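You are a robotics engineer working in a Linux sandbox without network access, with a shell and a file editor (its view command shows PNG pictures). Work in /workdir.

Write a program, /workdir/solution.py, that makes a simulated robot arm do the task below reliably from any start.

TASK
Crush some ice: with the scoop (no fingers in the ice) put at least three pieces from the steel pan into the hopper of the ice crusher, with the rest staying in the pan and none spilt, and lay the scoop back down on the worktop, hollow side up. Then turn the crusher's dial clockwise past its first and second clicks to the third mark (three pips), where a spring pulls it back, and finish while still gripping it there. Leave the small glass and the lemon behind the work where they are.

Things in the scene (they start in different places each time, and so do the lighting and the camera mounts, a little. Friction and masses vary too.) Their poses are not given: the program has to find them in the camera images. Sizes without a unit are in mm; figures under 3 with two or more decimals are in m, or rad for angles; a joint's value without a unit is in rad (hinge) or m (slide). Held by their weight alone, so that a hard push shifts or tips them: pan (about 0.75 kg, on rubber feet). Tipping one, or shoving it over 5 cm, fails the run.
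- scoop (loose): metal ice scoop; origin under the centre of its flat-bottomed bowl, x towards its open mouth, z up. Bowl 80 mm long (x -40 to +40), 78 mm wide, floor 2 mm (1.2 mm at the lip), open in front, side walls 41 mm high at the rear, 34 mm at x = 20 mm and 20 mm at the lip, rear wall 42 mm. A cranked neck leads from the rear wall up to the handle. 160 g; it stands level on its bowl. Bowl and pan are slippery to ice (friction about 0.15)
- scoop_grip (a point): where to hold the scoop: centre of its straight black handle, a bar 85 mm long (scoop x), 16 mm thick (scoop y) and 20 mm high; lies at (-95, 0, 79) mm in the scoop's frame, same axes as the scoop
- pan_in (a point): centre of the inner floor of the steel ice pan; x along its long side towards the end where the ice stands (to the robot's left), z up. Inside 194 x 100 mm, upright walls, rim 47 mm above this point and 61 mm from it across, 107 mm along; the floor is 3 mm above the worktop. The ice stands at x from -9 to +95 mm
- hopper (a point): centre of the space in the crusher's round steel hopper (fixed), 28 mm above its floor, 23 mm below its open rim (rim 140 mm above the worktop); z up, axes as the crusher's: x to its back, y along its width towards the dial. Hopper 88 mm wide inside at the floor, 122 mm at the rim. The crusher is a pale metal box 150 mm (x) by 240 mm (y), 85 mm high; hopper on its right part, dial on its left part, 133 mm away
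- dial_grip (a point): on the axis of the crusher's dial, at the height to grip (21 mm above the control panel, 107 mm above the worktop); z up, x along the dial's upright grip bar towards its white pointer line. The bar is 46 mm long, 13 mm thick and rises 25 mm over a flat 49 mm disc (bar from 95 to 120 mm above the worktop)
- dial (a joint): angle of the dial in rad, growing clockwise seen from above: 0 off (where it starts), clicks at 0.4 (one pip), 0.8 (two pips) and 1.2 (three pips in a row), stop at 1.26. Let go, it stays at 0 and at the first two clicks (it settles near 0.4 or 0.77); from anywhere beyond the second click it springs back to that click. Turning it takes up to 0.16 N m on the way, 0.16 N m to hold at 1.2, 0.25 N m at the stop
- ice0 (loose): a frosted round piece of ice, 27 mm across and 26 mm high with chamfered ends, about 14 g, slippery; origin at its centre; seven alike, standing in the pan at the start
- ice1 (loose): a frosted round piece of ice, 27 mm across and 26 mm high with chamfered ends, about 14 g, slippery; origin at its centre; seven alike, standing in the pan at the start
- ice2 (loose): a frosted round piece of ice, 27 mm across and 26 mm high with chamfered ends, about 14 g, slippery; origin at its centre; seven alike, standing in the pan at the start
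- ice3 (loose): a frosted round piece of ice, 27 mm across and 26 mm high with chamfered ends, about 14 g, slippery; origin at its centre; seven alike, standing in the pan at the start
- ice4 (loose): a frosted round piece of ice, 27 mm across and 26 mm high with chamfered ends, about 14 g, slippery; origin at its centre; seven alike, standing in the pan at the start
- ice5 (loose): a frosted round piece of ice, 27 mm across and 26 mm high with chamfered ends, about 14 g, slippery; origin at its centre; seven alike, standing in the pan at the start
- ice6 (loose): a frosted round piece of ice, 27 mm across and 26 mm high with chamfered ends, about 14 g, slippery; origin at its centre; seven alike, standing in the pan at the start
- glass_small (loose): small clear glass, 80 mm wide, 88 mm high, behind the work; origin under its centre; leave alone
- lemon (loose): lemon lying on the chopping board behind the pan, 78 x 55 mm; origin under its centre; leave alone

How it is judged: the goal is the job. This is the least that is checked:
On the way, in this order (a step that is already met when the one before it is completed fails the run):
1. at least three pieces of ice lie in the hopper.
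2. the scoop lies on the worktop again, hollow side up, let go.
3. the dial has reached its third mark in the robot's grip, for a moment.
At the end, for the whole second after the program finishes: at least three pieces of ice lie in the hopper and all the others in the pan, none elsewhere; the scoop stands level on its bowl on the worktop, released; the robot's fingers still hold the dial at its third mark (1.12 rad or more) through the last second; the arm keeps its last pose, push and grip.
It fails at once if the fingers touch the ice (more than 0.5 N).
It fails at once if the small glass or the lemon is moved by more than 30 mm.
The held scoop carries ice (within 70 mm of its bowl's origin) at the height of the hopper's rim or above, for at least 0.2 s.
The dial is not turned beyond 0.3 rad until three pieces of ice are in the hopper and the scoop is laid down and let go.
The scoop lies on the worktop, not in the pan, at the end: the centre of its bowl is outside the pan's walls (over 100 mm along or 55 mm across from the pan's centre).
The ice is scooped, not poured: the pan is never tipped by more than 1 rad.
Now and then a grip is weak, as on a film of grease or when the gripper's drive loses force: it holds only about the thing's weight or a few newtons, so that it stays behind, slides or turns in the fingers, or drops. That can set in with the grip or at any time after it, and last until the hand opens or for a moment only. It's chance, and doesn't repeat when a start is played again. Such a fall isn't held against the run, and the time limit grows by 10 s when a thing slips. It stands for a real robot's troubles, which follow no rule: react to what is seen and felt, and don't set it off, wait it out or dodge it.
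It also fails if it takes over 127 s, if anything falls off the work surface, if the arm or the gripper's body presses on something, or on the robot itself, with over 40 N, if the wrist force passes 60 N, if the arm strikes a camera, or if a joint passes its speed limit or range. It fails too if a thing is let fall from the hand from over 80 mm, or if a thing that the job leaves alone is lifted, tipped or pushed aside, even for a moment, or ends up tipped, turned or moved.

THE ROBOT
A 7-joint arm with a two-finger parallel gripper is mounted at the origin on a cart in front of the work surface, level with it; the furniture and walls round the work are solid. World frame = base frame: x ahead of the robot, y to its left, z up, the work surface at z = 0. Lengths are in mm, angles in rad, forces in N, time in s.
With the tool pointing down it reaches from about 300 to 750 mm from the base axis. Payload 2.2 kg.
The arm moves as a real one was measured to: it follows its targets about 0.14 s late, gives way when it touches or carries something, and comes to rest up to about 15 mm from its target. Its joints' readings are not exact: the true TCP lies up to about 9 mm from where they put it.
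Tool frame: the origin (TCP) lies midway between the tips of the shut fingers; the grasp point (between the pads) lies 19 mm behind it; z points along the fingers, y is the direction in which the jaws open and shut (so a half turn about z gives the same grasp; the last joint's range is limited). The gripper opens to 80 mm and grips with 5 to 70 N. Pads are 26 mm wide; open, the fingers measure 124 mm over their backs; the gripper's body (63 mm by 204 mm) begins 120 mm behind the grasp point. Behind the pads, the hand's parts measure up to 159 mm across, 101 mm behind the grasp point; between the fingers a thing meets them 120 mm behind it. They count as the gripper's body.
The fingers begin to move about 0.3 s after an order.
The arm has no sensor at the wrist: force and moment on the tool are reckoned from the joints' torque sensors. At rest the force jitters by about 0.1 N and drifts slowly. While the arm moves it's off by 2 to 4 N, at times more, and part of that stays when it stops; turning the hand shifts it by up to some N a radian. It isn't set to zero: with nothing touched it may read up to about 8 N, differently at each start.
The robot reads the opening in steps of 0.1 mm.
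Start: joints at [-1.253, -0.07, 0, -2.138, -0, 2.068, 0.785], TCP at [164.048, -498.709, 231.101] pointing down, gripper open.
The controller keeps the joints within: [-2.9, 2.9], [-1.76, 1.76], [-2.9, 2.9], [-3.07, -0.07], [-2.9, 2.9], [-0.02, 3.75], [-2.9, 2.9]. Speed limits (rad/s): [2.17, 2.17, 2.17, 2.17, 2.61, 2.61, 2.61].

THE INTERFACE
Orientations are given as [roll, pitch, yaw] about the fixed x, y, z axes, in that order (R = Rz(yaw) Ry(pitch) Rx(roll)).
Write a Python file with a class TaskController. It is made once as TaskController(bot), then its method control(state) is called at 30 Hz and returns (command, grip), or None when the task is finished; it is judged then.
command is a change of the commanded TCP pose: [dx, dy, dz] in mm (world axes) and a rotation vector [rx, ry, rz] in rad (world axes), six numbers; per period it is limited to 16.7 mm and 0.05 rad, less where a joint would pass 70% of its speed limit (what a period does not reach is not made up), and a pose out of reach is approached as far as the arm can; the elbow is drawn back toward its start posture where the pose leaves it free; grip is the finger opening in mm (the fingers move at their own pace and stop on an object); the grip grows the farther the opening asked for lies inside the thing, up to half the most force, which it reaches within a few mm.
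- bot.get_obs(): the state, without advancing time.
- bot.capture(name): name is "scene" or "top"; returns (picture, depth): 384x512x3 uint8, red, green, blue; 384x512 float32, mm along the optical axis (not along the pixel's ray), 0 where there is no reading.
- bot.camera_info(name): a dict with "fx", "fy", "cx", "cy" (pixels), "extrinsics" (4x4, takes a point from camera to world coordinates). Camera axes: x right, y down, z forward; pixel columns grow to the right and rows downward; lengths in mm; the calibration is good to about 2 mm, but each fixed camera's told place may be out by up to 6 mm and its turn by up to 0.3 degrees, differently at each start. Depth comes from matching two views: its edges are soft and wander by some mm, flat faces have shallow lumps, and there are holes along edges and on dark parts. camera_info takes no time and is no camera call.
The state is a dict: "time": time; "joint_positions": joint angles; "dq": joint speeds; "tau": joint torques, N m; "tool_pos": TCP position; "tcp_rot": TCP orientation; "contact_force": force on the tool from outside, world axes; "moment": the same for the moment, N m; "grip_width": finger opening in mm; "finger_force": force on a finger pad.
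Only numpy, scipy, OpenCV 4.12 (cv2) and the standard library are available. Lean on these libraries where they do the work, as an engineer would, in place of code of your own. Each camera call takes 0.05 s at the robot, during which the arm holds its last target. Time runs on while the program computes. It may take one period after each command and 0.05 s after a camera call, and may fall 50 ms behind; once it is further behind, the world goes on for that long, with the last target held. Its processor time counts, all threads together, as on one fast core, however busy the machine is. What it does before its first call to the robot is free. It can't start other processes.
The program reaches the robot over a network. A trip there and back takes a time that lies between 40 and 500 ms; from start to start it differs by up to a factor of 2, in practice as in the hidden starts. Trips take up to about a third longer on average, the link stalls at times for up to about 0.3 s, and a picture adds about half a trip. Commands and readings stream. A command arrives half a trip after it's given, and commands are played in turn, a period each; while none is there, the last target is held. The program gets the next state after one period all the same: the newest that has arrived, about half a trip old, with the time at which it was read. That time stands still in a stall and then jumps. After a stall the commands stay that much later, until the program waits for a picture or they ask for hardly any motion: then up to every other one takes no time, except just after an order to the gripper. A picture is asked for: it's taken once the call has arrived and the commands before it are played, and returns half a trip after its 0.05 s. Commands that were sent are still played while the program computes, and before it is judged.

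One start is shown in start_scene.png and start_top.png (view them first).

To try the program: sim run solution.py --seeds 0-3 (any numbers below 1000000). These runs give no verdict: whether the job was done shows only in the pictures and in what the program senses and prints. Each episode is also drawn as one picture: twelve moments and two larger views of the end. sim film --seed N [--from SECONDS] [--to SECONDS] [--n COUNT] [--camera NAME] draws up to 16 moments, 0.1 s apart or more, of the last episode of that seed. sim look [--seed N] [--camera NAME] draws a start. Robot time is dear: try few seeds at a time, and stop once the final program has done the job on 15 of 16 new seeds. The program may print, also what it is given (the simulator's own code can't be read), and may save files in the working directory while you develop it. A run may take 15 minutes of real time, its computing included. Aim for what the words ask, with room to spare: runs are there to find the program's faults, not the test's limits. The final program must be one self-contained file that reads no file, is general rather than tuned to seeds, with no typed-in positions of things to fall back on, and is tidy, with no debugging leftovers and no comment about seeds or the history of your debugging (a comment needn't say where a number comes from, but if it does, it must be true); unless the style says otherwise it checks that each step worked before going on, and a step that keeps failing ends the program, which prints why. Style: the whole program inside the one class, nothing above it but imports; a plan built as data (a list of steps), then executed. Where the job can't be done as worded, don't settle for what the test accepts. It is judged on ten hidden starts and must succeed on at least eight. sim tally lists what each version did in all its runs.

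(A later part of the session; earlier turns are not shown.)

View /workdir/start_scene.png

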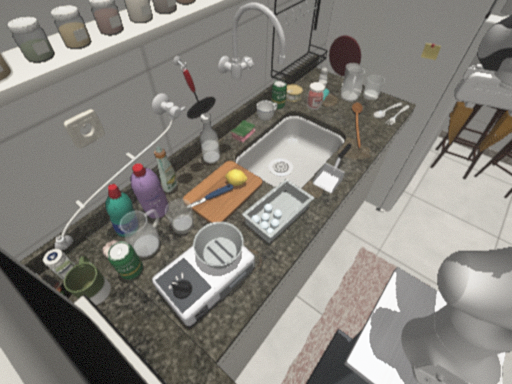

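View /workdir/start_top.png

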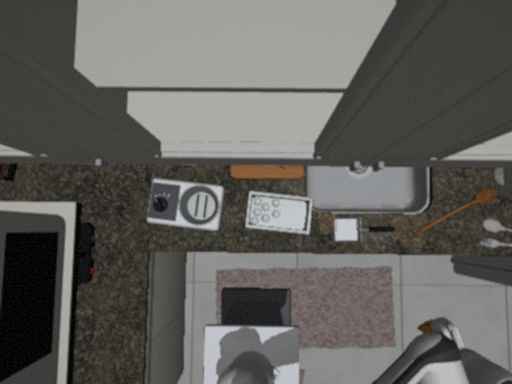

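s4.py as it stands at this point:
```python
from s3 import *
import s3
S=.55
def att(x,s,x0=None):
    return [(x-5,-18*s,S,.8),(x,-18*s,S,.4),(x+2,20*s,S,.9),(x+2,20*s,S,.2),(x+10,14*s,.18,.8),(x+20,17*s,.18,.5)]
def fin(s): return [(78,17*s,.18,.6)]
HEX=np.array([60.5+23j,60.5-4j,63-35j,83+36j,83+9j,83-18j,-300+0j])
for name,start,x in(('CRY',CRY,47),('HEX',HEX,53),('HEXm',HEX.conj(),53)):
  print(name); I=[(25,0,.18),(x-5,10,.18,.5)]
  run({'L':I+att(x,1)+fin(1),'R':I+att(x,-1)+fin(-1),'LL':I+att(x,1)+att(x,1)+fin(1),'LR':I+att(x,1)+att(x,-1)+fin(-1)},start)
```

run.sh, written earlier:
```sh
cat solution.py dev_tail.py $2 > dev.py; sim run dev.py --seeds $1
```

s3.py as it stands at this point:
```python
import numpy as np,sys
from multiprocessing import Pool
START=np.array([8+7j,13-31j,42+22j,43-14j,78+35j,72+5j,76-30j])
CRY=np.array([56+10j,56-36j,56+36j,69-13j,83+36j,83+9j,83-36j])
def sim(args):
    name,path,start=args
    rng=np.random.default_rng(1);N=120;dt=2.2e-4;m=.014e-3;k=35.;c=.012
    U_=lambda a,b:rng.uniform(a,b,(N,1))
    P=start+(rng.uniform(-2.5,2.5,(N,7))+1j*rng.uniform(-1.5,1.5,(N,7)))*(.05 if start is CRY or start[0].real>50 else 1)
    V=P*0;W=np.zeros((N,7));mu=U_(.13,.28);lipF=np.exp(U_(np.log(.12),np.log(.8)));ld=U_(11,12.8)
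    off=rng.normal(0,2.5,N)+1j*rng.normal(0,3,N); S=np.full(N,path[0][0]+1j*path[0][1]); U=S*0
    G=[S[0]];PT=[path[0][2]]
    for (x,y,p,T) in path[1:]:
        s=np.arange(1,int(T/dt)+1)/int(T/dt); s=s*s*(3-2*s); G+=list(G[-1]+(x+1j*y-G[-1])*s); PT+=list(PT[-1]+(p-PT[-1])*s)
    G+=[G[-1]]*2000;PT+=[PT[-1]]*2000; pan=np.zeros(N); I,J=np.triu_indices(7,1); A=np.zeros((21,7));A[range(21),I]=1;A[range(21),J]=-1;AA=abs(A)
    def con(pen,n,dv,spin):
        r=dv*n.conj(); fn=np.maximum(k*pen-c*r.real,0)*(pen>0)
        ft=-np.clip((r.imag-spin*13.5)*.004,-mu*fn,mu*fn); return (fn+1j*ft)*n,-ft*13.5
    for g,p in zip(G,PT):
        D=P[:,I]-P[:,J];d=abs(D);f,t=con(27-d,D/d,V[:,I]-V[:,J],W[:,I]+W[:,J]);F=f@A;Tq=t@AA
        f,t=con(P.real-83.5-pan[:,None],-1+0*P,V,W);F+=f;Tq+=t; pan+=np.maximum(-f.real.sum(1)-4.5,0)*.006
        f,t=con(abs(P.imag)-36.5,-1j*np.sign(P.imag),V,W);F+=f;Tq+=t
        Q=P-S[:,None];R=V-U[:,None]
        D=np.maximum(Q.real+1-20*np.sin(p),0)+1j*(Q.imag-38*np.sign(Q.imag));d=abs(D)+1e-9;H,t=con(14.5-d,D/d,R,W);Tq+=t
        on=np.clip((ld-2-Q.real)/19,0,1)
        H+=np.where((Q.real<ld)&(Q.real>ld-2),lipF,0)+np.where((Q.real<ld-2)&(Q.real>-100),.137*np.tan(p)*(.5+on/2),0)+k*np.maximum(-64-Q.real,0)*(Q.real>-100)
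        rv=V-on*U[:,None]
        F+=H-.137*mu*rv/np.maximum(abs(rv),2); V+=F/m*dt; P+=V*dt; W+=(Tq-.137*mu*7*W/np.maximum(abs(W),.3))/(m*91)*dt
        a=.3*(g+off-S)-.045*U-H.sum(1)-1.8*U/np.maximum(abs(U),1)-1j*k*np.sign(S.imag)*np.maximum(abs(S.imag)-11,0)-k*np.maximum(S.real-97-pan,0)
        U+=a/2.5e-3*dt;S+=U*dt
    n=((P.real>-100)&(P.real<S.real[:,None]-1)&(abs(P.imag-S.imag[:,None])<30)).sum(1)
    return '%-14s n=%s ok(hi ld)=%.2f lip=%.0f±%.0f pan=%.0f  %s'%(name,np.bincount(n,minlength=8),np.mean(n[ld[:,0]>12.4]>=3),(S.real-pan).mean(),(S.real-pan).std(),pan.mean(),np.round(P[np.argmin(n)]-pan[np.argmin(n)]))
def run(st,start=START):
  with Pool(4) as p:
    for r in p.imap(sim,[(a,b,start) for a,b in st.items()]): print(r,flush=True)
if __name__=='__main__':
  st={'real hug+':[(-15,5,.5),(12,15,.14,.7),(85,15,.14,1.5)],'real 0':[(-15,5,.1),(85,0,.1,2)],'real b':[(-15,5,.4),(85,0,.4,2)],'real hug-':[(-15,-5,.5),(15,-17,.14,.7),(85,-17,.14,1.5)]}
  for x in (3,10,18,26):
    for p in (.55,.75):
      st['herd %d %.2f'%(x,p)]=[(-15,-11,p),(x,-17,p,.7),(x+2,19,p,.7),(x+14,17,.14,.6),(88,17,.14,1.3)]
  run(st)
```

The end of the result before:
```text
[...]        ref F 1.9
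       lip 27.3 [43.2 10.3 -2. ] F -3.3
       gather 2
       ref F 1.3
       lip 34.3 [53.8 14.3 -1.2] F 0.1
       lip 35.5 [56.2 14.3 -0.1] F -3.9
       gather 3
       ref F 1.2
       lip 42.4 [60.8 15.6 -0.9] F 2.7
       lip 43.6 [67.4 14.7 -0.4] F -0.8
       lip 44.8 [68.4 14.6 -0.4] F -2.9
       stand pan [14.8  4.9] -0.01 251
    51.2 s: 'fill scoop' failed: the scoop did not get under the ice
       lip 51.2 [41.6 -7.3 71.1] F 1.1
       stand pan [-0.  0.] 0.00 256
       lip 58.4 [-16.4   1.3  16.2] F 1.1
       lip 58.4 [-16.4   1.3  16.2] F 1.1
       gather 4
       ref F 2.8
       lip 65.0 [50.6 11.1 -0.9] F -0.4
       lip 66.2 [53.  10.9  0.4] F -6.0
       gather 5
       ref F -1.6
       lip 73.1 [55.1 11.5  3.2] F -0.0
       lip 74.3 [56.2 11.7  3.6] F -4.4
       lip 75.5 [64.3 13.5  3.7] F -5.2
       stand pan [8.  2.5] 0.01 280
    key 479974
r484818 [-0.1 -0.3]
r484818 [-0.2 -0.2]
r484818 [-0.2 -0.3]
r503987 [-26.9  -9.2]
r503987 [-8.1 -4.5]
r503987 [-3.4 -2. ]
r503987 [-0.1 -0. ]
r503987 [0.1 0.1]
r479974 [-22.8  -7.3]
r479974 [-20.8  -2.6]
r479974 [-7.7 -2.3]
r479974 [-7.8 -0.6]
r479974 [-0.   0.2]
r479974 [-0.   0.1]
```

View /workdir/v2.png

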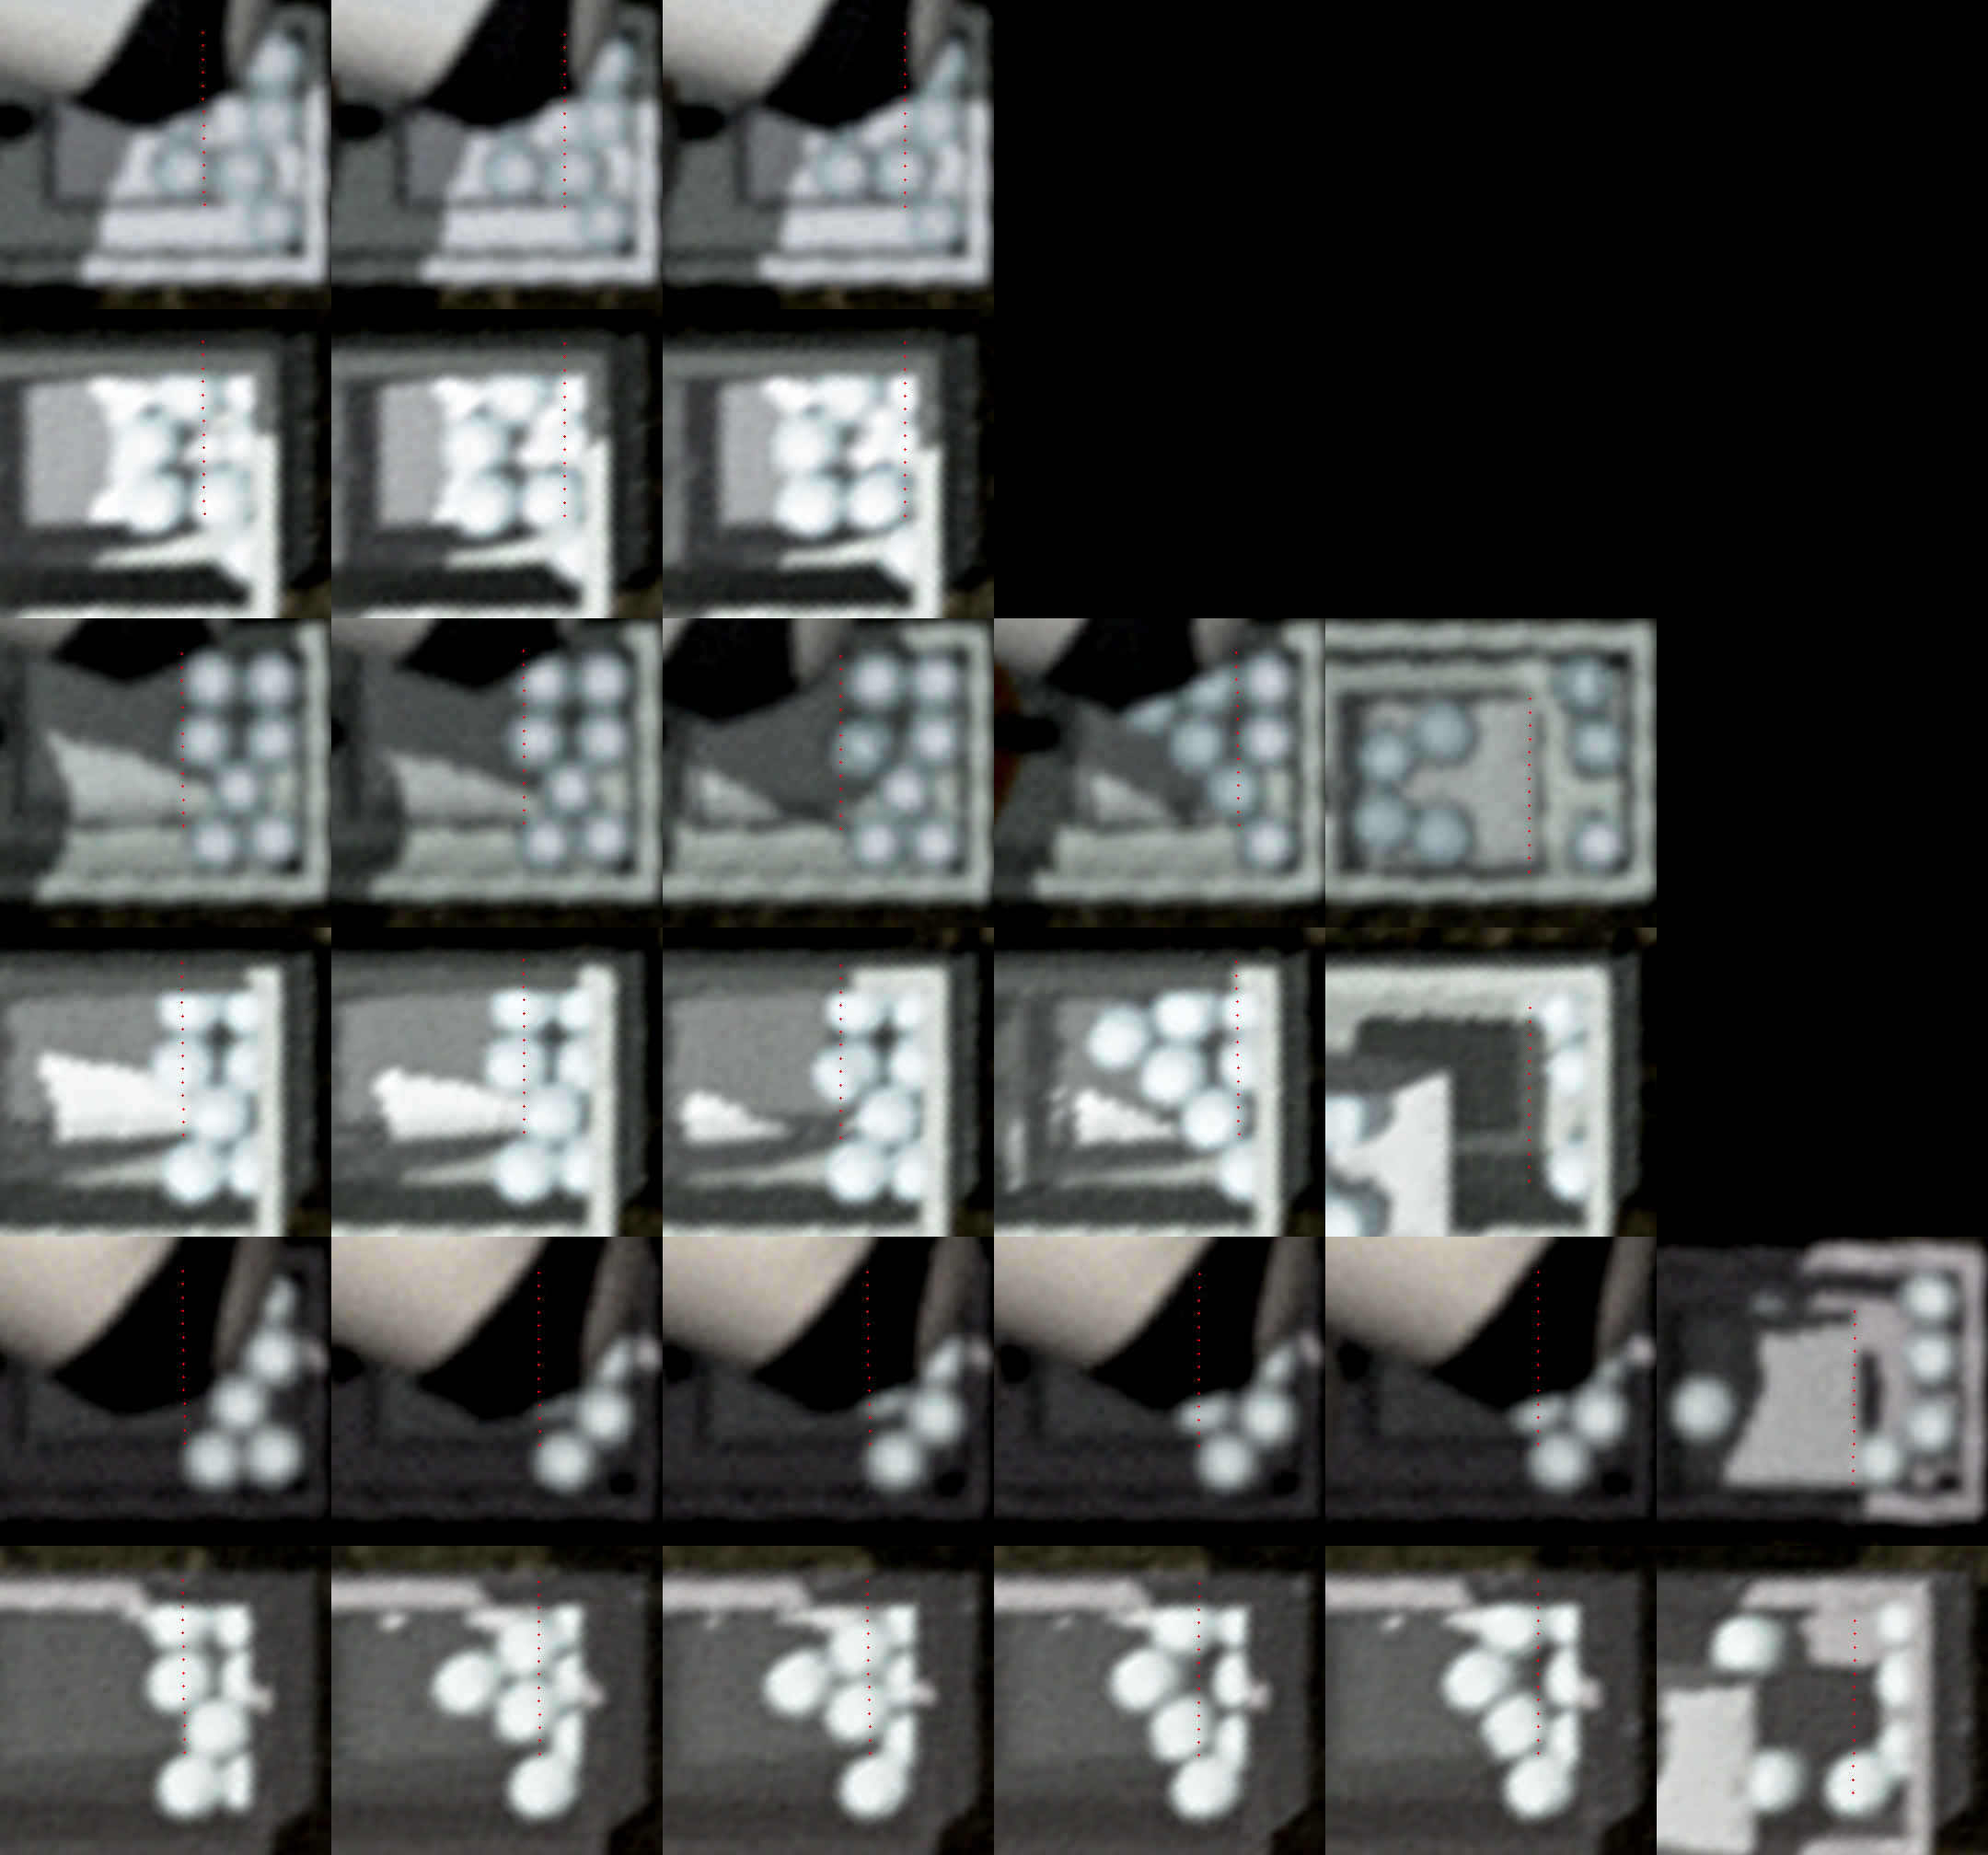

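```bash
cd /workdir; sed -i 's/a=.3\*(g+off-S)-.045\*U/a=.5*(g+off-S)-.06*U/; s/mu=U_(.13,.28)/mu=U_(.15,.35)/; s/rng.normal(0,2.5,N)+/rng.normal(0,2,N)+/' s3.py; cat > s4.py <<'E'
from s3 import *
S=.55
def att(x,s,p=S): return [(x-3,-17*s,p,.8),(x,-17*s,p,.3),(x,19*s,p,.9),(x,19*s,p,.2)]
def fin(x,s): return [(x+10,14*s,.18,.8),(80,17*s,.18,.8)]
HEX=np.array([60.5+23j,60.5-4j,63-35j,83+36j,83+9j,83-18j,-300+0j])
HEX7=np.array([60.5+23j,60.5-4j,63-35j,83+36j,83+9j,83-18j,37+9j])
for name,start,x0 in(('CRY',CRY,37),('HEX7',HEX7,43)):
  print(name); I=[(15,0,.18),(x0,10,.18,.5)]; st={}
  for d in (2,5,8,13): st['L%d'%d]=I+att(x0+d,1)+fin(x0+d,1)
  for d in (5,8): st['R%d'%d]=I+att(x0+d,-1)+fin(x0+d,-1)
  for d in (5,8): st['LL%d'%d]=I+att(x0+d,1)+att(x0+d+3,1)[1:]+fin(x0+d+3,1)
  for d in (5,8): st['L%d .85'%d]=I+att(x0+d-5,1,.85)+fin(x0+d,1)
  for d in (5,8): st['L%d .3'%d]=I+att(x0+d+5,1,.3)+fin(x0+d,1)
  run(st,start)
E
time OMP_NUM_THREADS=1 python3 s4.py | grep -E "^[A-Z]"| cut -c1-85
```

```text
CRY
L2             n=[29  0  1  3 87  0  0  0] ok(hi ld)=0.83 lip=64±11 pan=6  [56.+10.j 
L5             n=[  5   0   1   2 111   1   0   0] ok(hi ld)=0.96 lip=69±6 pan=2  [55
L8             n=[  0   0   0   0 117   3   0   0] ok(hi ld)=1.00 lip=71±1 pan=0  [35
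L13            n=[  0   0   0   1 119   0   0   0] ok(hi ld)=1.00 lip=71±0 pan=1  [30
R5             n=[  1   3   0   0 116   0   0   0] ok(hi ld)=1.00 lip=70±4 pan=1  [56
R8             n=[  0   1   0   2 117   0   0   0] ok(hi ld)=1.00 lip=70±2 pan=1  [37
LL5            n=[  1   0   0   0 118   1   0   0] ok(hi ld)=1.00 lip=70±3 pan=1  [56
LL8            n=[  0   0   0   0 120   0   0   0] ok(hi ld)=1.00 lip=71±0 pan=0  [35
L5 .85         n=[  1   0   0   0 118   1   0   0] ok(hi ld)=1.00 lip=70±3 pan=1  [56
L8 .85         n=[  0   0   0   0 118   2   0   0] ok(hi ld)=1.00 lip=71±1 pan=0  [39
L5 .3          n=[ 14   0   1   2 102   1   0   0] ok(hi ld)=0.83 lip=67±9 pan=3  [55
L8 .3          n=[  5   0   0   2 111   2   0   0] ok(hi ld)=0.96 lip=70±5 pan=1  [55
HEX7
L2             n=[  0   0   0   0 108  12   0   0] ok(hi ld)=1.00 lip=71±2 pan=1  [57
L5             n=[  0   0   0   0 117   3   0   0] ok(hi ld)=1.00 lip=71±1 pan=1  [60
L8             n=[  0   0   0   0 117   3   0   0] ok(hi ld)=1.00 lip=71±1 pan=1  [69
L13            n=[  0   0   0   0 117   3   0   0] ok(hi ld)=1.00 lip=71±1 pan=1  [60
R5             n=[  0   0   0   7 113   0   0   0] ok(hi ld)=1.00 lip=71±0 pan=1  [43
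R8             n=[  0   0   0   6 114   0   0   0] ok(hi ld)=1.00 lip=71±0 pan=1  [43
LL5            n=[  0   0   0   0 120   0   0   0] ok(hi ld)=1.00 lip=71±0 pan=1  [60
LL8            n=[  0   0   0   0 118   2   0   0] ok(hi ld)=1.00 lip=71±1 pan=1  [69
L5 .85         n=[  0   0   0   0 106  14   0   0] ok(hi ld)=1.00 lip=72±2 pan=1  [53
L8 .85         n=[  0   0   0   0 109  11   0   0] ok(hi ld)=1.00 lip=71±2 pan=1  [57
L5 .3          n=[  0   0   0   0 114   6   0   0] ok(hi ld)=1.00 lip=71±1 pan=1  [57
L8 .3          n=[  0   0   0   0 115   5   0   0] ok(hi ld)=1.00 lip=71±1 pan=1  [53

real	1m17.652s
user	4m50.806s
sys	0m0.252s
```

```bash
cd /workdir && cat solution.py && cat run.sh x2.py && sim tally
```

```text
import cv2
import numpy as np
from scipy import ndimage, optimize
from scipy.spatial.transform import Rotation


class TaskController:
    """Scoop ice from the pan into the crusher, lay the scoop down and hold the dial at its third mark.

    Things are found roughly in a height map, then exactly by fitting their edges in both cameras.
    Poses are 4x4 transforms in mm. The "hand" frame is the tool frame turned half round its x axis,
    so that its z points up like that of the things. Steps are generators that yield once per period.
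    """

    class StepFailed(Exception):
        """A step did not work. The message says why."""

    class Slipped(StepFailed):
        """The scoop is no longer firmly in the fingers."""

    PERIOD = 1 / 30
    LAG = 0.85                      # s, until an order shows in the readings
    CAMERAS = ("top", "scene")
    CELL = 4.0                      # the height map covers the arm's reach over the worktop
    MAP_ORIGIN = np.array([280.0, -640.0])
    MAP_SHAPE = (110, 300)
    EDGE_BLEED = 0.15               # pixels by which a bright face seems to overlap a dark one

    HOPPER = np.array([0.0, -56.0, 140.0])   # centre of the rim, in the crusher's frame
    DIAL = np.array([-11.0, 76.5, 86.0])     # dial axis on the panel, in the crusher's frame
    DIAL_OFF_YAW = 0.6              # direction of the dial's bar when off, in the crusher's frame
    SECOND_CLICK = 0.77
    DIAL_GOAL = 1.25                # turn of the hand: the pads yield, so the dial ends a little short of it
    SCOOP_GRIP = np.array([-95.0, 0.0, 79.0])
    LIP = np.array([40.0, 0.0, 0.0])
    PINCH = np.array([0.0, 0.0, 17.0])       # where the handle lies between the pads, in the hand's frame
    SAG = 6.0                       # the arm gives way by this much under the scoop's weight
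    LEAN = -0.25                    # the hand leans away from the bowl, which keeps it in view
    STEEP = 0.55                    # pitch at which the bowl fits between the pan's end and the ice
    CARRY = -0.3                    # pitch that keeps the ice at the back of the bowl
    PAN_FLOOR = 3.0
    PIECES_WANTED = 3
    OPEN = 70.0

    # ---------------------------------------------------------------- plan

    def __init__(self, bot):
        cv2.setNumThreads(1)
        self.bot = bot
        self.cameras = {name: dict(bot.camera_info(name)) for name in self.CAMERAS}
        self.state = None
        self.opening = self.OPEN
        self.holding = False        # the fingers are closed on the scoop
        self.slipped = False        # the scoop has to be set down or found before it is used again
        self.carry_on = False       # a failing grip force is no reason to stop the present motion
        self.dip_blocked = False    # the last try to lower the scoop into the pan met something
        self.pieces_in_hopper = 0
        self.dial_angle = 0.0

        def always():
            return True

        def short_of_ice():
            return self.pieces_in_hopper < self.PIECES_WANTED

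        def scoop_wanted():
            return short_of_ice() or self.in_pan(self.scoop)

        def scoop_outside_pan():
            return short_of_ice() and self.lip_in_pan()[2] > 30

        # name, action, when it is needed, step to go back to when it fails, tries allowed
        self.plan = [
            ("survey", self.survey, always, "survey", 3),
            ("recover scoop", self.recover_scoop, lambda: self.slipped, "recover scoop", 3),
            ("pick up scoop", self.pick_up_scoop, scoop_wanted, "recover scoop", 4),
            ("dip scoop", self.dip_scoop, scoop_outside_pan, "dip scoop", 4),
            ("fill scoop", self.fill_scoop, short_of_ice, "dip scoop", 4),
            ("pour", self.pour, short_of_ice, "dip scoop", 3),
            ("lay scoop down", self.lay_scoop_down, lambda: self.holding, "recover scoop", 3),
            ("reach dial", self.reach_dial, always, "reach dial", 3),
            ("grip dial", self.grip_dial, always, "grip dial", 4),
            ("turn dial", self.turn_dial, always, "grip dial", 4),
        ]
        self.run = self.execute()

    def control(self, state):
        if self.state is None:
            self.state = state
            self.goal = self.commanded = self.hand()
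            self.aside = self.raised(self.goal, 30)
            self.recent_goals = [self.goal]
            self.offset = np.zeros(6)
        self.elapsed = min(state["time"] - self.state["time"], 2 * self.PERIOD)
        self.state = state
        target = next(self.run, None)
        if target is None:
            return None
        command = self.difference(target, self.commanded)
        command /= max(1, np.linalg.norm(command[:3]) / 14, np.linalg.norm(command[3:]) / 0.045)
        self.commanded = self.nudge(self.commanded, command)
        return command, self.opening

    def execute(self):
        names = [step[0] for step in self.plan]
        failures = dict.fromkeys(names, 0)
        index = 0
        while index < len(self.plan):
            name, action, needed, go_back_to, tries = self.plan[index]
            self.carry_on = False
            try:
                if needed():
                    yield from action()
                index += 1
            except self.StepFailed as reason:
                failures[name] += 1
                print(f"{self.state['time']:.1f} s: '{name}' failed: {reason}")
                if failures[name] == tries:
                    print(f"Giving up: '{name}' failed {tries} times.")
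                    return
                if isinstance(reason, self.Slipped):
                    go_back_to = "recover scoop"
                self.slipped = go_back_to == "recover scoop"
                index = names.index(go_back_to)
        print(f"{self.state['time']:.1f} s: done, with about {self.pieces_in_hopper} pieces in the hopper.")

    def require(self, condition, reason):
        if not condition:
            raise self.StepFailed(reason)

    # --------------------------------------------------------------- steps

    def survey(self):
        """Find the pan, the crusher and the scoop, and bring the two cameras into agreement."""
        yield from self.pause(self.PERIOD)
        views = self.look()
        maps = self.plan_view(views["top"])
        poses = {}
        for thing in ("pan", "crusher", "scoop"):
            likeness, rough = self.search(thing, maps)
            self.require(likeness > 0.55, f"the {thing} was not found")
            poses[thing] = self.refine_standing(thing, rough, {"top": views["top"]})[0]
        poses, support = self.align_cameras(poses, views)
        self.require(min(support.values()) > 120, f"the models do not fit the pictures: {support}")
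        self.pan, self.crusher, self.scoop = poses["pan"], poses["crusher"], poses["scoop"]
        self.rest = self.resting_place(views["top"])
        self.empty_hopper = views["scene"]["depth"]

    def recover_scoop(self):
        """After a slip: set the scoop down if it still hangs in the fingers, and see where it stands."""
        self.carry_on = True
        if self.holding:
            yield from self.pause(self.LAG / 2, self.TURN_ONLY)
            self.measure_scoop(self.look())
            scoop = self.hand() @ self.in_hand
            x, _, z = self.lip_in_pan()
            with_ice = self.in_pan(scoop) and (x > 20 or z < 30)
            place = self.in_pan_frame(-42, 0, 0, 0) if with_ice else self.rest
            yield from self.set_down(place)
            views = self.look()
            self.scoop, support = self.refine_standing("scoop", place, views)
            if support > 80:
                self.pieces_in_hopper = self.count_hopper(views["scene"])
                return
        yield from self.release()
        yield from self.move(self.raised(self.goal, max(240 - self.goal[2, 3], 0)))
        yield from self.move(self.aside, speed=250)
        views = self.look()
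        self.pieces_in_hopper = self.count_hopper(views["scene"])
        self.pan = self.refine_standing("pan", self.pan, views)[0]
        likeness, rough = self.search("scoop", self.plan_view(views["top"]))
        rough = self.raised(rough, self.PAN_FLOOR * self.in_pan(rough))
        self.scoop, support = self.refine_standing("scoop", rough, views)
        self.require(likeness > 0.45 and support > 100, "the scoop is not standing upright anywhere in view")

    def pick_up_scoop(self):
        """Grip the handle and lift. A scoop that stands in the pan is left there, ready to be filled."""
        grasp = self.scoop @ self.frame(self.SCOOP_GRIP, pitch=self.LEAN) @ self.frame(-self.PINCH)
        if np.linalg.norm(self.difference(grasp, self.goal)[:3]) > 45:
            yield from self.move(self.raised(grasp, 75), speed=200)
        yield from self.move(grasp, speed=70)
        yield from self.settle(4)
        yield from self.close_fingers()
        self.require(12 < self.state["grip_width"] < 17 and self.state["finger_force"] > 25,
                     "the fingers did not close firmly on the handle")
        self.in_hand = np.linalg.inv(self.hand()) @ self.scoop
        self.holding = True
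        if not self.in_pan(self.scoop):
            self.offset[2] += self.SAG
            yield from self.move(self.raised(self.goal, 70), speed=70)
            yield from self.settle(12)
            turn = self.measure_scoop(self.look())
            if abs(turn) > 0.045:
                raise self.Slipped(f"the scoop turned by {turn:.2f} rad as it was lifted")

    def dip_scoop(self):
        """Lower the lip steeply into the pan behind the ice; farther back and steeper after a blocked try."""
        x, pitch = (-45, 0.95) if self.dip_blocked else (-17, self.STEEP)
        yield from self.move_lip(self.in_pan_frame(5, 0, 72, -0.1))
        yield from self.settle(10)
        views = self.look()
        self.pan = self.refine_standing("pan", self.pan, views)[0]
        yield from self.check_scoop(views)
        yield from self.move_lip(self.in_pan_frame(x, 0, 58, pitch), turn_rate=0.5)
        yield from self.settle(4)
        yield from self.move_lip(self.in_pan_frame(x, -4, 8, pitch), speed=40)
        yield from self.pause(self.LAG)
        self.dip_blocked = self.lip_in_pan()[2] > 22
        if self.dip_blocked:
            yield from self.move_lip(self.in_pan_frame(x, 0, 72, pitch), correct=self.TURN_ONLY)
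            yield from self.pause(self.LAG, self.TURN_ONLY)
            raise self.StepFailed("the scoop came down on the pan's rim or on ice")

    def fill_scoop(self):
        """Gather the ice, push the lip under it along the left wall and lift it out mouth up."""
        self.set_offset([0, 0, 0])
        reached = self.lip_in_pan()[0]
        regripped = self.pitch_of(self.goal @ self.in_hand) < 0.2    # may still hold ice: first try without tipping it
        for attempt in range(3):
            if attempt or not regripped:
                reached = yield from self.gather_ice(reached)
            reached = yield from self.push_under_ice(reached)
            if reached > 60:
                break
        yield from self.slide_lip(reached + 7, 16, -4, 0.08, speed=12)
        self.set_offset([0, 0, self.SAG])
        yield from self.slide_lip(reached + 7, 5, 22, -0.17, speed=22)
        yield from self.slide_lip(58, -3, 75, self.CARRY, speed=55)
        yield from self.settle(12)
        views = self.look()
        deepest = self.in_pan_frame(reached, 0, 0, 0)
        self.pan = self.refine_standing("pan", self.pan, views)[0]
        yield from self.check_scoop(views)
        self.require((np.linalg.inv(self.pan) @ deepest)[0, 3] > 56, "the scoop did not get under the ice")

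    def slide_lip(self, x, y, z, pitch, speed=35):
        """A move in the pan. The arm is soft: asking for a few mm beyond the floor or a wall keeps the scoop on it."""
        yield from self.move_lip(self.in_pan_frame(x, y, z, pitch), speed, 0.3, self.TURN_ONLY)

    def gather_ice(self, start):
        """Sweep the ice away from the right wall, where it would block the scoop's side and shove the pan.

        Held steeply, the scoop's sides reach ahead of its lip, around the nearest pieces. Returns the lip's x.
        """
        x = max(start + 6, 26)
        yield from self.slide_lip(max(start, -12), -15, 2, self.STEEP)
        yield from self.slide_lip(x, -15, -4, self.STEEP)
        yield from self.slide_lip(x + 1, 23, -4, self.STEEP, speed=38)
        yield from self.pause(0.3, self.TURN_ONLY)
        return x

    def push_under_ice(self, start):
        """Push along the left wall in short stages, which keeps a jam from moving the pan. Returns the lip's x."""
        yield from self.slide_lip(max(start + 10, 36), 14, -4, 0.18)
        yield from self.pause(0.6, self.TURN_ONLY)
        unloaded = self.state["contact_force"]
        for goal in (61, 72, 81):
            yield from self.slide_lip(goal, 21, -4, 0.18, speed=30)
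            yield from self.pause(self.LAG, self.TURN_ONLY)
            reached = self.lip_in_pan()[0]
            resistance = (unloaded - self.state["contact_force"]) @ self.pan[:3, 0]
            if goal - reached > (13 if resistance > 3 else 18):
                break
        return reached

    def pour(self):
        """Carry the ice mouth up to the hopper, tip it in, return over the resting place and count."""
        rim = self.apply(self.crusher, self.HOPPER)
        towards = rim - self.pan[:3, 3]

        def lip(x, z, pitch):
            return self.frame(rim, np.arctan2(towards[1], towards[0])) @ self.frame((x, 0, z), pitch=pitch)

        self.carry_on = True
        yield from self.move_lip(self.in_pan_frame(60, 0, rim[2] + 52, self.CARRY), speed=110)
        yield from self.move_lip(lip(-10, 50, self.CARRY), speed=110)
        yield from self.settle(10)
        self.measure_scoop(self.look())
        if self.droop() > 0.6:
            raise self.Slipped("the scoop swung down in the fingers")
        yield from self.move_lip(lip(-10, 14, 0.08), turn_rate=0.4)
        yield from self.move_lip(lip(-10, 6, 0.45), turn_rate=0.22)
        yield from self.pause(self.LAG)
        yield from self.move_lip(lip(-20, 45, 0.1), turn_rate=0.45)
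        yield from self.move_lip(self.in_pan_frame(0, 0, rim[2] + 10, 0), speed=180)
        yield from self.move_lip(self.raised(self.rest, 105) @ self.frame(self.LIP), speed=180)
        yield from self.settle(12)
        views = self.look()
        self.measure_scoop(views)
        self.pieces_in_hopper = self.count_hopper(views["scene"])
        self.require(self.pieces_in_hopper >= self.PIECES_WANTED,
                     f"only {self.pieces_in_hopper} pieces are in the hopper")

    def lay_scoop_down(self):
        self.carry_on = True
        yield from self.set_down(self.rest)
        yield from self.move(self.raised(self.goal, 130), speed=130)
        self.scoop, support = self.refine_standing("scoop", self.rest, self.look())
        self.require(support > 100, "the scoop does not stand where it was put")
< truncated lines 300-584 >
...   @staticmethod
    def sample(image, pixels, order=1):
        return ndimage.map_coordinates(image, [pixels[..., 1], pixels[..., 0]], order=order, mode="nearest")

    def cloud(self, name, view):
        """World points of the pixels over the work area, and their cells in the height map."""
        camera = self.cameras[name]
        row, column = np.nonzero(view["depth"])
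        z = view["depth"][row, column]
        points = self.apply(camera["extrinsics"], np.c_[(column - camera["cx"]) / camera["fx"] * z,
                                                        (row - camera["cy"]) / camera["fy"] * z, z])
        cells = (points[:, :2] - self.MAP_ORIGIN) / self.CELL + 0.5
        inside = np.all((cells >= 0) & (cells < self.MAP_SHAPE), axis=1)
        return points[inside], tuple(cells[inside].astype(int).T)

    def level(self, name, view):
        """The height at which the depth picture puts the worktop."""
        if "level" not in view:
            heights = self.cloud(name, view)[0][:, 2]
            view["level"] = np.median(heights[abs(heights) < 18])
        return view["level"]

    def plan_view(self, view):
        """Height and brightness of the work area from above, one value per cell."""
        points, cells = self.cloud("top", view)
        points[:, 2] -= self.level("top", view)
        height = np.full(self.MAP_SHAPE, -1e3, np.float32)
        np.maximum.at(height, cells, np.where(points[:, 2] < 200, points[:, 2], -1e3))
        height = np.where(height == -1e3, cv2.dilate(height, np.ones((3, 3))), height).clip(0, 150)
        xy = np.moveaxis(np.indices(self.MAP_SHAPE), 0, -1) * self.CELL + self.MAP_ORIGIN
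        grey = self.sample(view["grey"], self.project("top", np.dstack([xy, height]))[0])
        return height, grey

    # -------------------------------------------------------------- models

    def template(self, thing):
        """Height and brightness of a thing from above, and the position of the first cell."""
        low, high = {"pan": ((-120, -76), (120, 76)), "crusher": ((-88, -132), (88, 132)),
                     "scoop": ((-152, -52), (52, 52))}[thing]
        x, y = np.mgrid[low[0]:high[0] + 1:self.CELL, low[1]:high[1] + 1:self.CELL]
        if thing == "pan":
            outside = np.maximum(abs(x) - 107, abs(y) - 61)
            height, grey = np.select([outside > 0, outside > -12], [0, 45], 8), outside <= 0
        elif thing == "crusher":
            box = (abs(x) <= 75) & (abs(y) <= 120)
            ring = abs(np.hypot(x - self.HOPPER[0], y - self.HOPPER[1]) - 55) < 8
            height, grey = np.where(ring, 130, box * 87), box & ~ring & ~((abs(x) < 58) & (y > 21))
        else:
            handle = (abs(x + 95) < 43) & (abs(y) < 9)
            wall = (abs(x + 42) < 5) & (abs(y) < 39)
            height, grey = handle * 80 + wall * 25, ((abs(x) <= 40) & (abs(y) < 39)) - 0.3 * handle
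        return [cv2.GaussianBlur(a.astype(np.float32), (0, 0), 1) for a in (height, grey)], np.array(low)

    @staticmethod
    def outline(corners, spacing=4.0):
        """Edge points along a polyline, each with its direction. The brighter side is on the left."""
        rows = []
        for a, b in zip(np.array(corners[:-1], float), np.array(corners[1:], float)):
            length = np.linalg.norm(b - a)
            count = max(1, round(length / spacing))
            rows += [np.r_[a + (b - a) * (i + 0.5) / count, (b - a) / length] for i in range(count)]
        return np.array(rows)

    def rectangle(self, x0, x1, y0, y1, z):
        return self.outline([(x0, y0, z), (x1, y0, z), (x1, y1, z), (x0, y1, z), (x0, y0, z)])

    def edges(self, thing, eye):
        """The brightness edges of a thing seen from the point eye, all in the thing's frame."""
        if thing == "pan":
            return self.rectangle(-107, 107, -61, 61, 50)
        if thing == "crusher":
            turn = np.linspace(0, 2 * np.pi, 60)
            floor = self.outline(np.c_[45 * np.cos(turn), 45 * np.sin(turn) + self.HOPPER[1], 89 + 0 * turn])
            at_rim = floor[:, :3] + (eye - floor[:, :3]) * (140 - 89) / (eye[2] - 89)
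            floor = floor[np.linalg.norm(at_rim - self.HOPPER, axis=1) < 53]
            panel = self.rectangle(57.5, -57.5, 21, 111, 86)
            return np.vstack([floor, panel[panel[:, 1] < 110]])
        return self.scoop_edges(eye)

    def scoop_edges(self, eye):
        """The border of what shows of the scoop's bright floor, and the outline of its black handle."""
        side_x, side_z = (-40, 20, 40), (41, 34, 20)
        border = [self.outline([(40, -38, 1), (40, 38, 1)], 3)]
        for y, order in ((38, -1), (-38, 1)):
            heights = side_z if eye[1] / y > 1 else (2, 2, 2)
            border.append(self.outline([(x, y, z) for x, z in zip(side_x, heights)][::order], 3))
        rear_z = 2 if eye[0] > -38 else 42
        border.append(self.outline([(-38, 38, rear_z), (-38, -38, rear_z)], 3))
        border = np.vstack(border)
        ray = eye - border[:, :3]
        on_floor = border[:, :3] + ray * (1 - border[:, 2:3]) / ray[:, 2:]
        shown = (abs(on_floor[:, 0]) < 40.5) & (abs(on_floor[:, 1]) < 39)
        if abs(eye[1]) > 38:
            along = (38 * np.sign(eye[1]) - border[:, 1:2]) / ray[:, 1:2]
            x, _, z = (border[:, :3] + ray * along).T
            shown &= (along[:, 0] < 1e-6) | (abs(x) > 40) | (z > np.interp(x, side_x, side_z))
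        left_z, right_z = (69 if eye[1] > 8 else 89), (69 if eye[1] < -8 else 89)
        end_z = 69 if eye[0] < -137.5 else 89
        return np.vstack([border[shown],
                          self.outline([(-135, 8, left_z), (-55, 8, left_z)]),
                          self.outline([(-55, -8, right_z), (-135, -8, right_z)]),
                          self.outline([(-137.5, -6, end_z), (-137.5, 6, end_z)])])

    # ------------------------------------------------------------- fitting

    def search(self, thing, maps):
        """Rough pose of a thing standing on the worktop, by template matching in the plan view."""
        templates, low = self.template(thing)
        size = np.array(templates[0].shape)
        yaws = np.arange(0, np.pi if thing == "pan" else 2 * np.pi, 0.1)
        reach = int(np.hypot(*np.maximum(-low / self.CELL, size + low / self.CELL)))
        maps = [cv2.copyMakeBorder(m, reach, reach, reach, reach, cv2.BORDER_CONSTANT) for m in maps]
        grid = np.moveaxis(np.indices((2 * reach + 1,) * 2), 0, -1) - reach
        best = (-np.inf, None)
        for yaw in yaws:
            cells = (grid @ self.frame(yaw=yaw)[:2, :2] - low / self.CELL).astype(np.float32)
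            score = 0
            for image, template in zip(maps, templates):
                turned, mask = (cv2.remap(a, cells[..., 1], cells[..., 0], cv2.INTER_LINEAR)
                                for a in (template - template.mean(), np.ones_like(template)))
                total, squares, product = (cv2.matchTemplate(a, b, cv2.TM_CCORR) for a, b in
                                           ((image, mask), (image * image, mask), (image, turned)))
                spread = np.maximum(squares - total ** 2 / mask.sum(), 25 * mask.sum())
                score = score + product / np.sqrt(spread * np.sum(turned ** 2)) / 2
            _, value, _, (column, row) = cv2.minMaxLoc(score)
            if value > best[0]:
                best = (value, self.frame([*(self.MAP_ORIGIN + self.CELL * np.array([row, column])), 0], yaw))
        return best

    def visible_edges(self, thing, pose, name, view, mount=None):
        """Model edge points that nothing hides, with their image normals towards the brighter side."""
        eye = self.apply(np.linalg.inv(pose), self.cameras[name]["extrinsics"][:3, 3])
        edges = self.edges(thing, eye)
        pixels, distance = self.project(name, self.apply(pose, edges[:, :3]), mount)
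        along = self.project(name, self.apply(pose, edges[:, :3] + edges[:, 3:]), mount)[0] - pixels
        normals = along[:, ::-1] * [1, -1] / np.linalg.norm(along, axis=1, keepdims=True)
        depth = self.sample(view["depth"], pixels, order=0)
        free = (depth == 0) | (depth > distance - 50)
        return edges[free, :3], pixels[free], normals[free]

    def best_contrast(self, thing, poses, views):
        """Of similar candidate poses, the one whose edges have the most contrast in the pictures."""
        score = 0
        middle = poses[len(poses) // 2]
        for name, view in views.items():
            points, _, normals = self.visible_edges(thing, middle, name, view)
            world = np.einsum("nij,pj->npi", poses[:, :3, :3], points[::2]) + poses[:, None, :3, 3]
            pixels = self.project(name, world)[0]
            step = self.sample(view["grey"], pixels + normals[::2]) - self.sample(view["grey"], pixels - normals[::2])
            score = score + np.tanh(step / 40).sum(1)
        return poses[np.argmax(score)]

    def match_edges(self, thing, pose, name, view, mount, reach):
        """Model edge points paired with the strongest picture edge within reach pixels."""
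        points, pixels, normals = self.visible_edges(thing, pose, name, view, mount)
        offsets = np.arange(-reach - 0.25, reach + 0.3, 0.25)
        probes = pixels[:, None] + offsets[:, None] * normals[:, None]
        slope = (self.sample(view["grey"], probes + 0.75 * normals[:, None])
                 - self.sample(view["grey"], probes - 0.75 * normals[:, None]))
        peak = slope.argmax(1)
        found = (slope.max(1) > 10) & (peak > 0) & (peak < len(offsets) - 1)
        pixels = probes[np.arange(len(peak)), peak] + self.EDGE_BLEED * normals
        return points[found], pixels[found], normals[found]

    def fit(self, views, model, sigma, reaches=(3, 2, 1.5)):
        """Fit model(parameters) -> (poses of things, camera mounts) to the edges in the pictures.

        sigma is each parameter's expected size. Returns the model's result and, per thing,
        the number of edge points that ended within a pixel of an edge in the pictures.
        """
        def misses(x, matches):
            poses, mounts = model(x * sigma)
            return [np.sum((self.project(name, self.apply(poses[thing], points), mounts.get(name))[0]
                            - pixels) * normals, axis=1) for thing, name, points, pixels, normals in matches]

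        def cost(x, matches):
            miss = np.concatenate(misses(x, matches))
            return np.r_[miss / (0.25 + miss ** 2) ** 0.25, x]

        x = np.zeros(len(sigma))
        for reach in reaches:
            poses, mounts = model(x * sigma)
            matches = [(thing, name, *self.match_edges(thing, pose, name, view, mounts.get(name), reach))
                       for thing, pose in poses.items() for name, view in views.items()]
            x = optimize.least_squares(cost, x, args=(matches,), method="lm", xtol=1e-3, ftol=1e-3).x
        support = dict.fromkeys(poses, 0)
        for match, miss in zip(matches, misses(x, matches)):
            support[match[0]] += int(np.sum(abs(miss) < 1))
        return *model(x * sigma), support

    def slide(self, pose, change):
        """The pose moved in the plane of the worktop by (dx, dy, dyaw)."""
        return self.nudge(pose, np.array([change[0], change[1], 0, 0, 0, change[2]]))

    def refine_standing(self, thing, pose, views):
        """Exact pose of a standing thing from a rough one, and the fit's support."""
        shifts = np.arange(-24, 25, 3)
        poses = np.repeat([self.slide(pose, (0, 0, a)) for a in np.arange(-3, 4) * 0.04], len(shifts) ** 2, axis=0)
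        poses[:, :2, 3] += np.tile([(dx, dy) for dx in shifts for dy in shifts], (7, 1))
        pose = self.best_contrast(thing, poses, views)
        poses, _, support = self.fit(views, lambda p: ({thing: self.slide(pose, p)}, {}), np.array([20, 20, 0.2]))
        return poses[thing], support[thing]

    def align_cameras(self, poses, views):
        """Correct both camera mounts together with the poses, so that the two pictures agree."""
        mounts = {name: self.cameras[name]["extrinsics"] for name in self.CAMERAS}

        def model(p):
            return ({thing: self.slide(pose, c) for (thing, pose), c in zip(poses.items(), p[12:].reshape(-1, 3))},
                    {name: self.nudge(mount, c) for (name, mount), c in zip(mounts.items(), p[:12].reshape(-1, 6))})

        sigma = np.array(([3.0] * 3 + [0.0025] * 3) * 2 + [30, 30, 0.3] * len(poses))
        fitted, corrected, support = self.fit(views, model, sigma, reaches=(4, 3, 2, 1.5))
        for name, mount in corrected.items():
            self.cameras[name]["extrinsics"] = mount
        return fitted, support
cat solution.py dev_tail.py $2 > dev.py; sim run dev.py --seeds $1

Dev=TaskController
class TaskController(Dev):
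    n=0
    def gather_ice(s,x):
        s.n+=1; print('   gather',s.n)
        if s.n>1:
            r=yield from super().gather_ice(x); return r
        yield from s.slide_lip(-10,0,-3,.5); yield from s.slide_lip(36,-8,-4,.18); return 26
    def push_under_ice(s,x):
        r=yield from super().push_under_ice(x)
        s.look(); s.pics[-1].update(seen=s.hand()@s.in_hand,tag='exp'); return r
    def pour(s):
        s.look(); s.pics[-1].update(seen=s.hand()@s.in_hand,tag='exp')
        s.plan[6:]=[]; yield from s.pause(.1)
versions 1-6: 16 runs
version 7, dev.py: 1 runs, on seeds 2; peak wrist force 7 N, highest fall 0 mm, largest shift of a thing to be left alone 0 mm
version 8, dev.py: 1 runs, on seeds 2; peak wrist force 11 N, highest fall 0 mm, largest shift of a thing to be left alone 0 mm
version 9, dev.py: 1 runs, on seeds 2; peak wrist force 6 N, highest fall 1 mm, largest shift of a thing to be left alone 0 mm
version 10, dev.py: 2 runs, on seeds 1-2; peak wrist force 5 N, highest fall 5 mm, largest shift of a thing to be left alone 0 mm
version 11, dev.py: 4 runs, on seeds 2-5; peak wrist force 9 N, highest fall 46 mm, largest shift of a thing to be left alone 0 mm
version 12, dev.py: 6 runs, on seeds 6-11; peak wrist force 13 N, highest fall 52 mm, largest shift of a thing to be left alone 0 mm
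version 13, dev12.py: 1 runs, on seeds 12; peak wrist force 9 N, highest fall 40 mm, largest shift of a thing to be left alone 0 mm
version 14, dev13.py: 1 runs, on seeds 13; peak wrist force 8 N, highest fall 39 mm, largest shift of a thing to be left alone 0 mm
version 15, dev14.py: 1 runs, on seeds 14; peak wrist force 11 N, highest fall 44 mm, largest shift of a thing to be left alone 0 mm
version 16, dev.py: 2 runs, on seeds 12-13; peak wrist force 5 N, highest fall 7 mm, largest shift of a thing to be left alone 0 mm
version 17, dev.py: 2 runs, on seeds 12-13; peak wrist force 8 N, highest fall 4 mm, largest shift of a thing to be left alone 0 mm
version 18, dev.py: 3 runs, on seeds 12-14; peak wrist force 11 N, highest fall 43 mm, largest shift of a thing to be left alone 0 mm
The program as it stands hasn't run.
```

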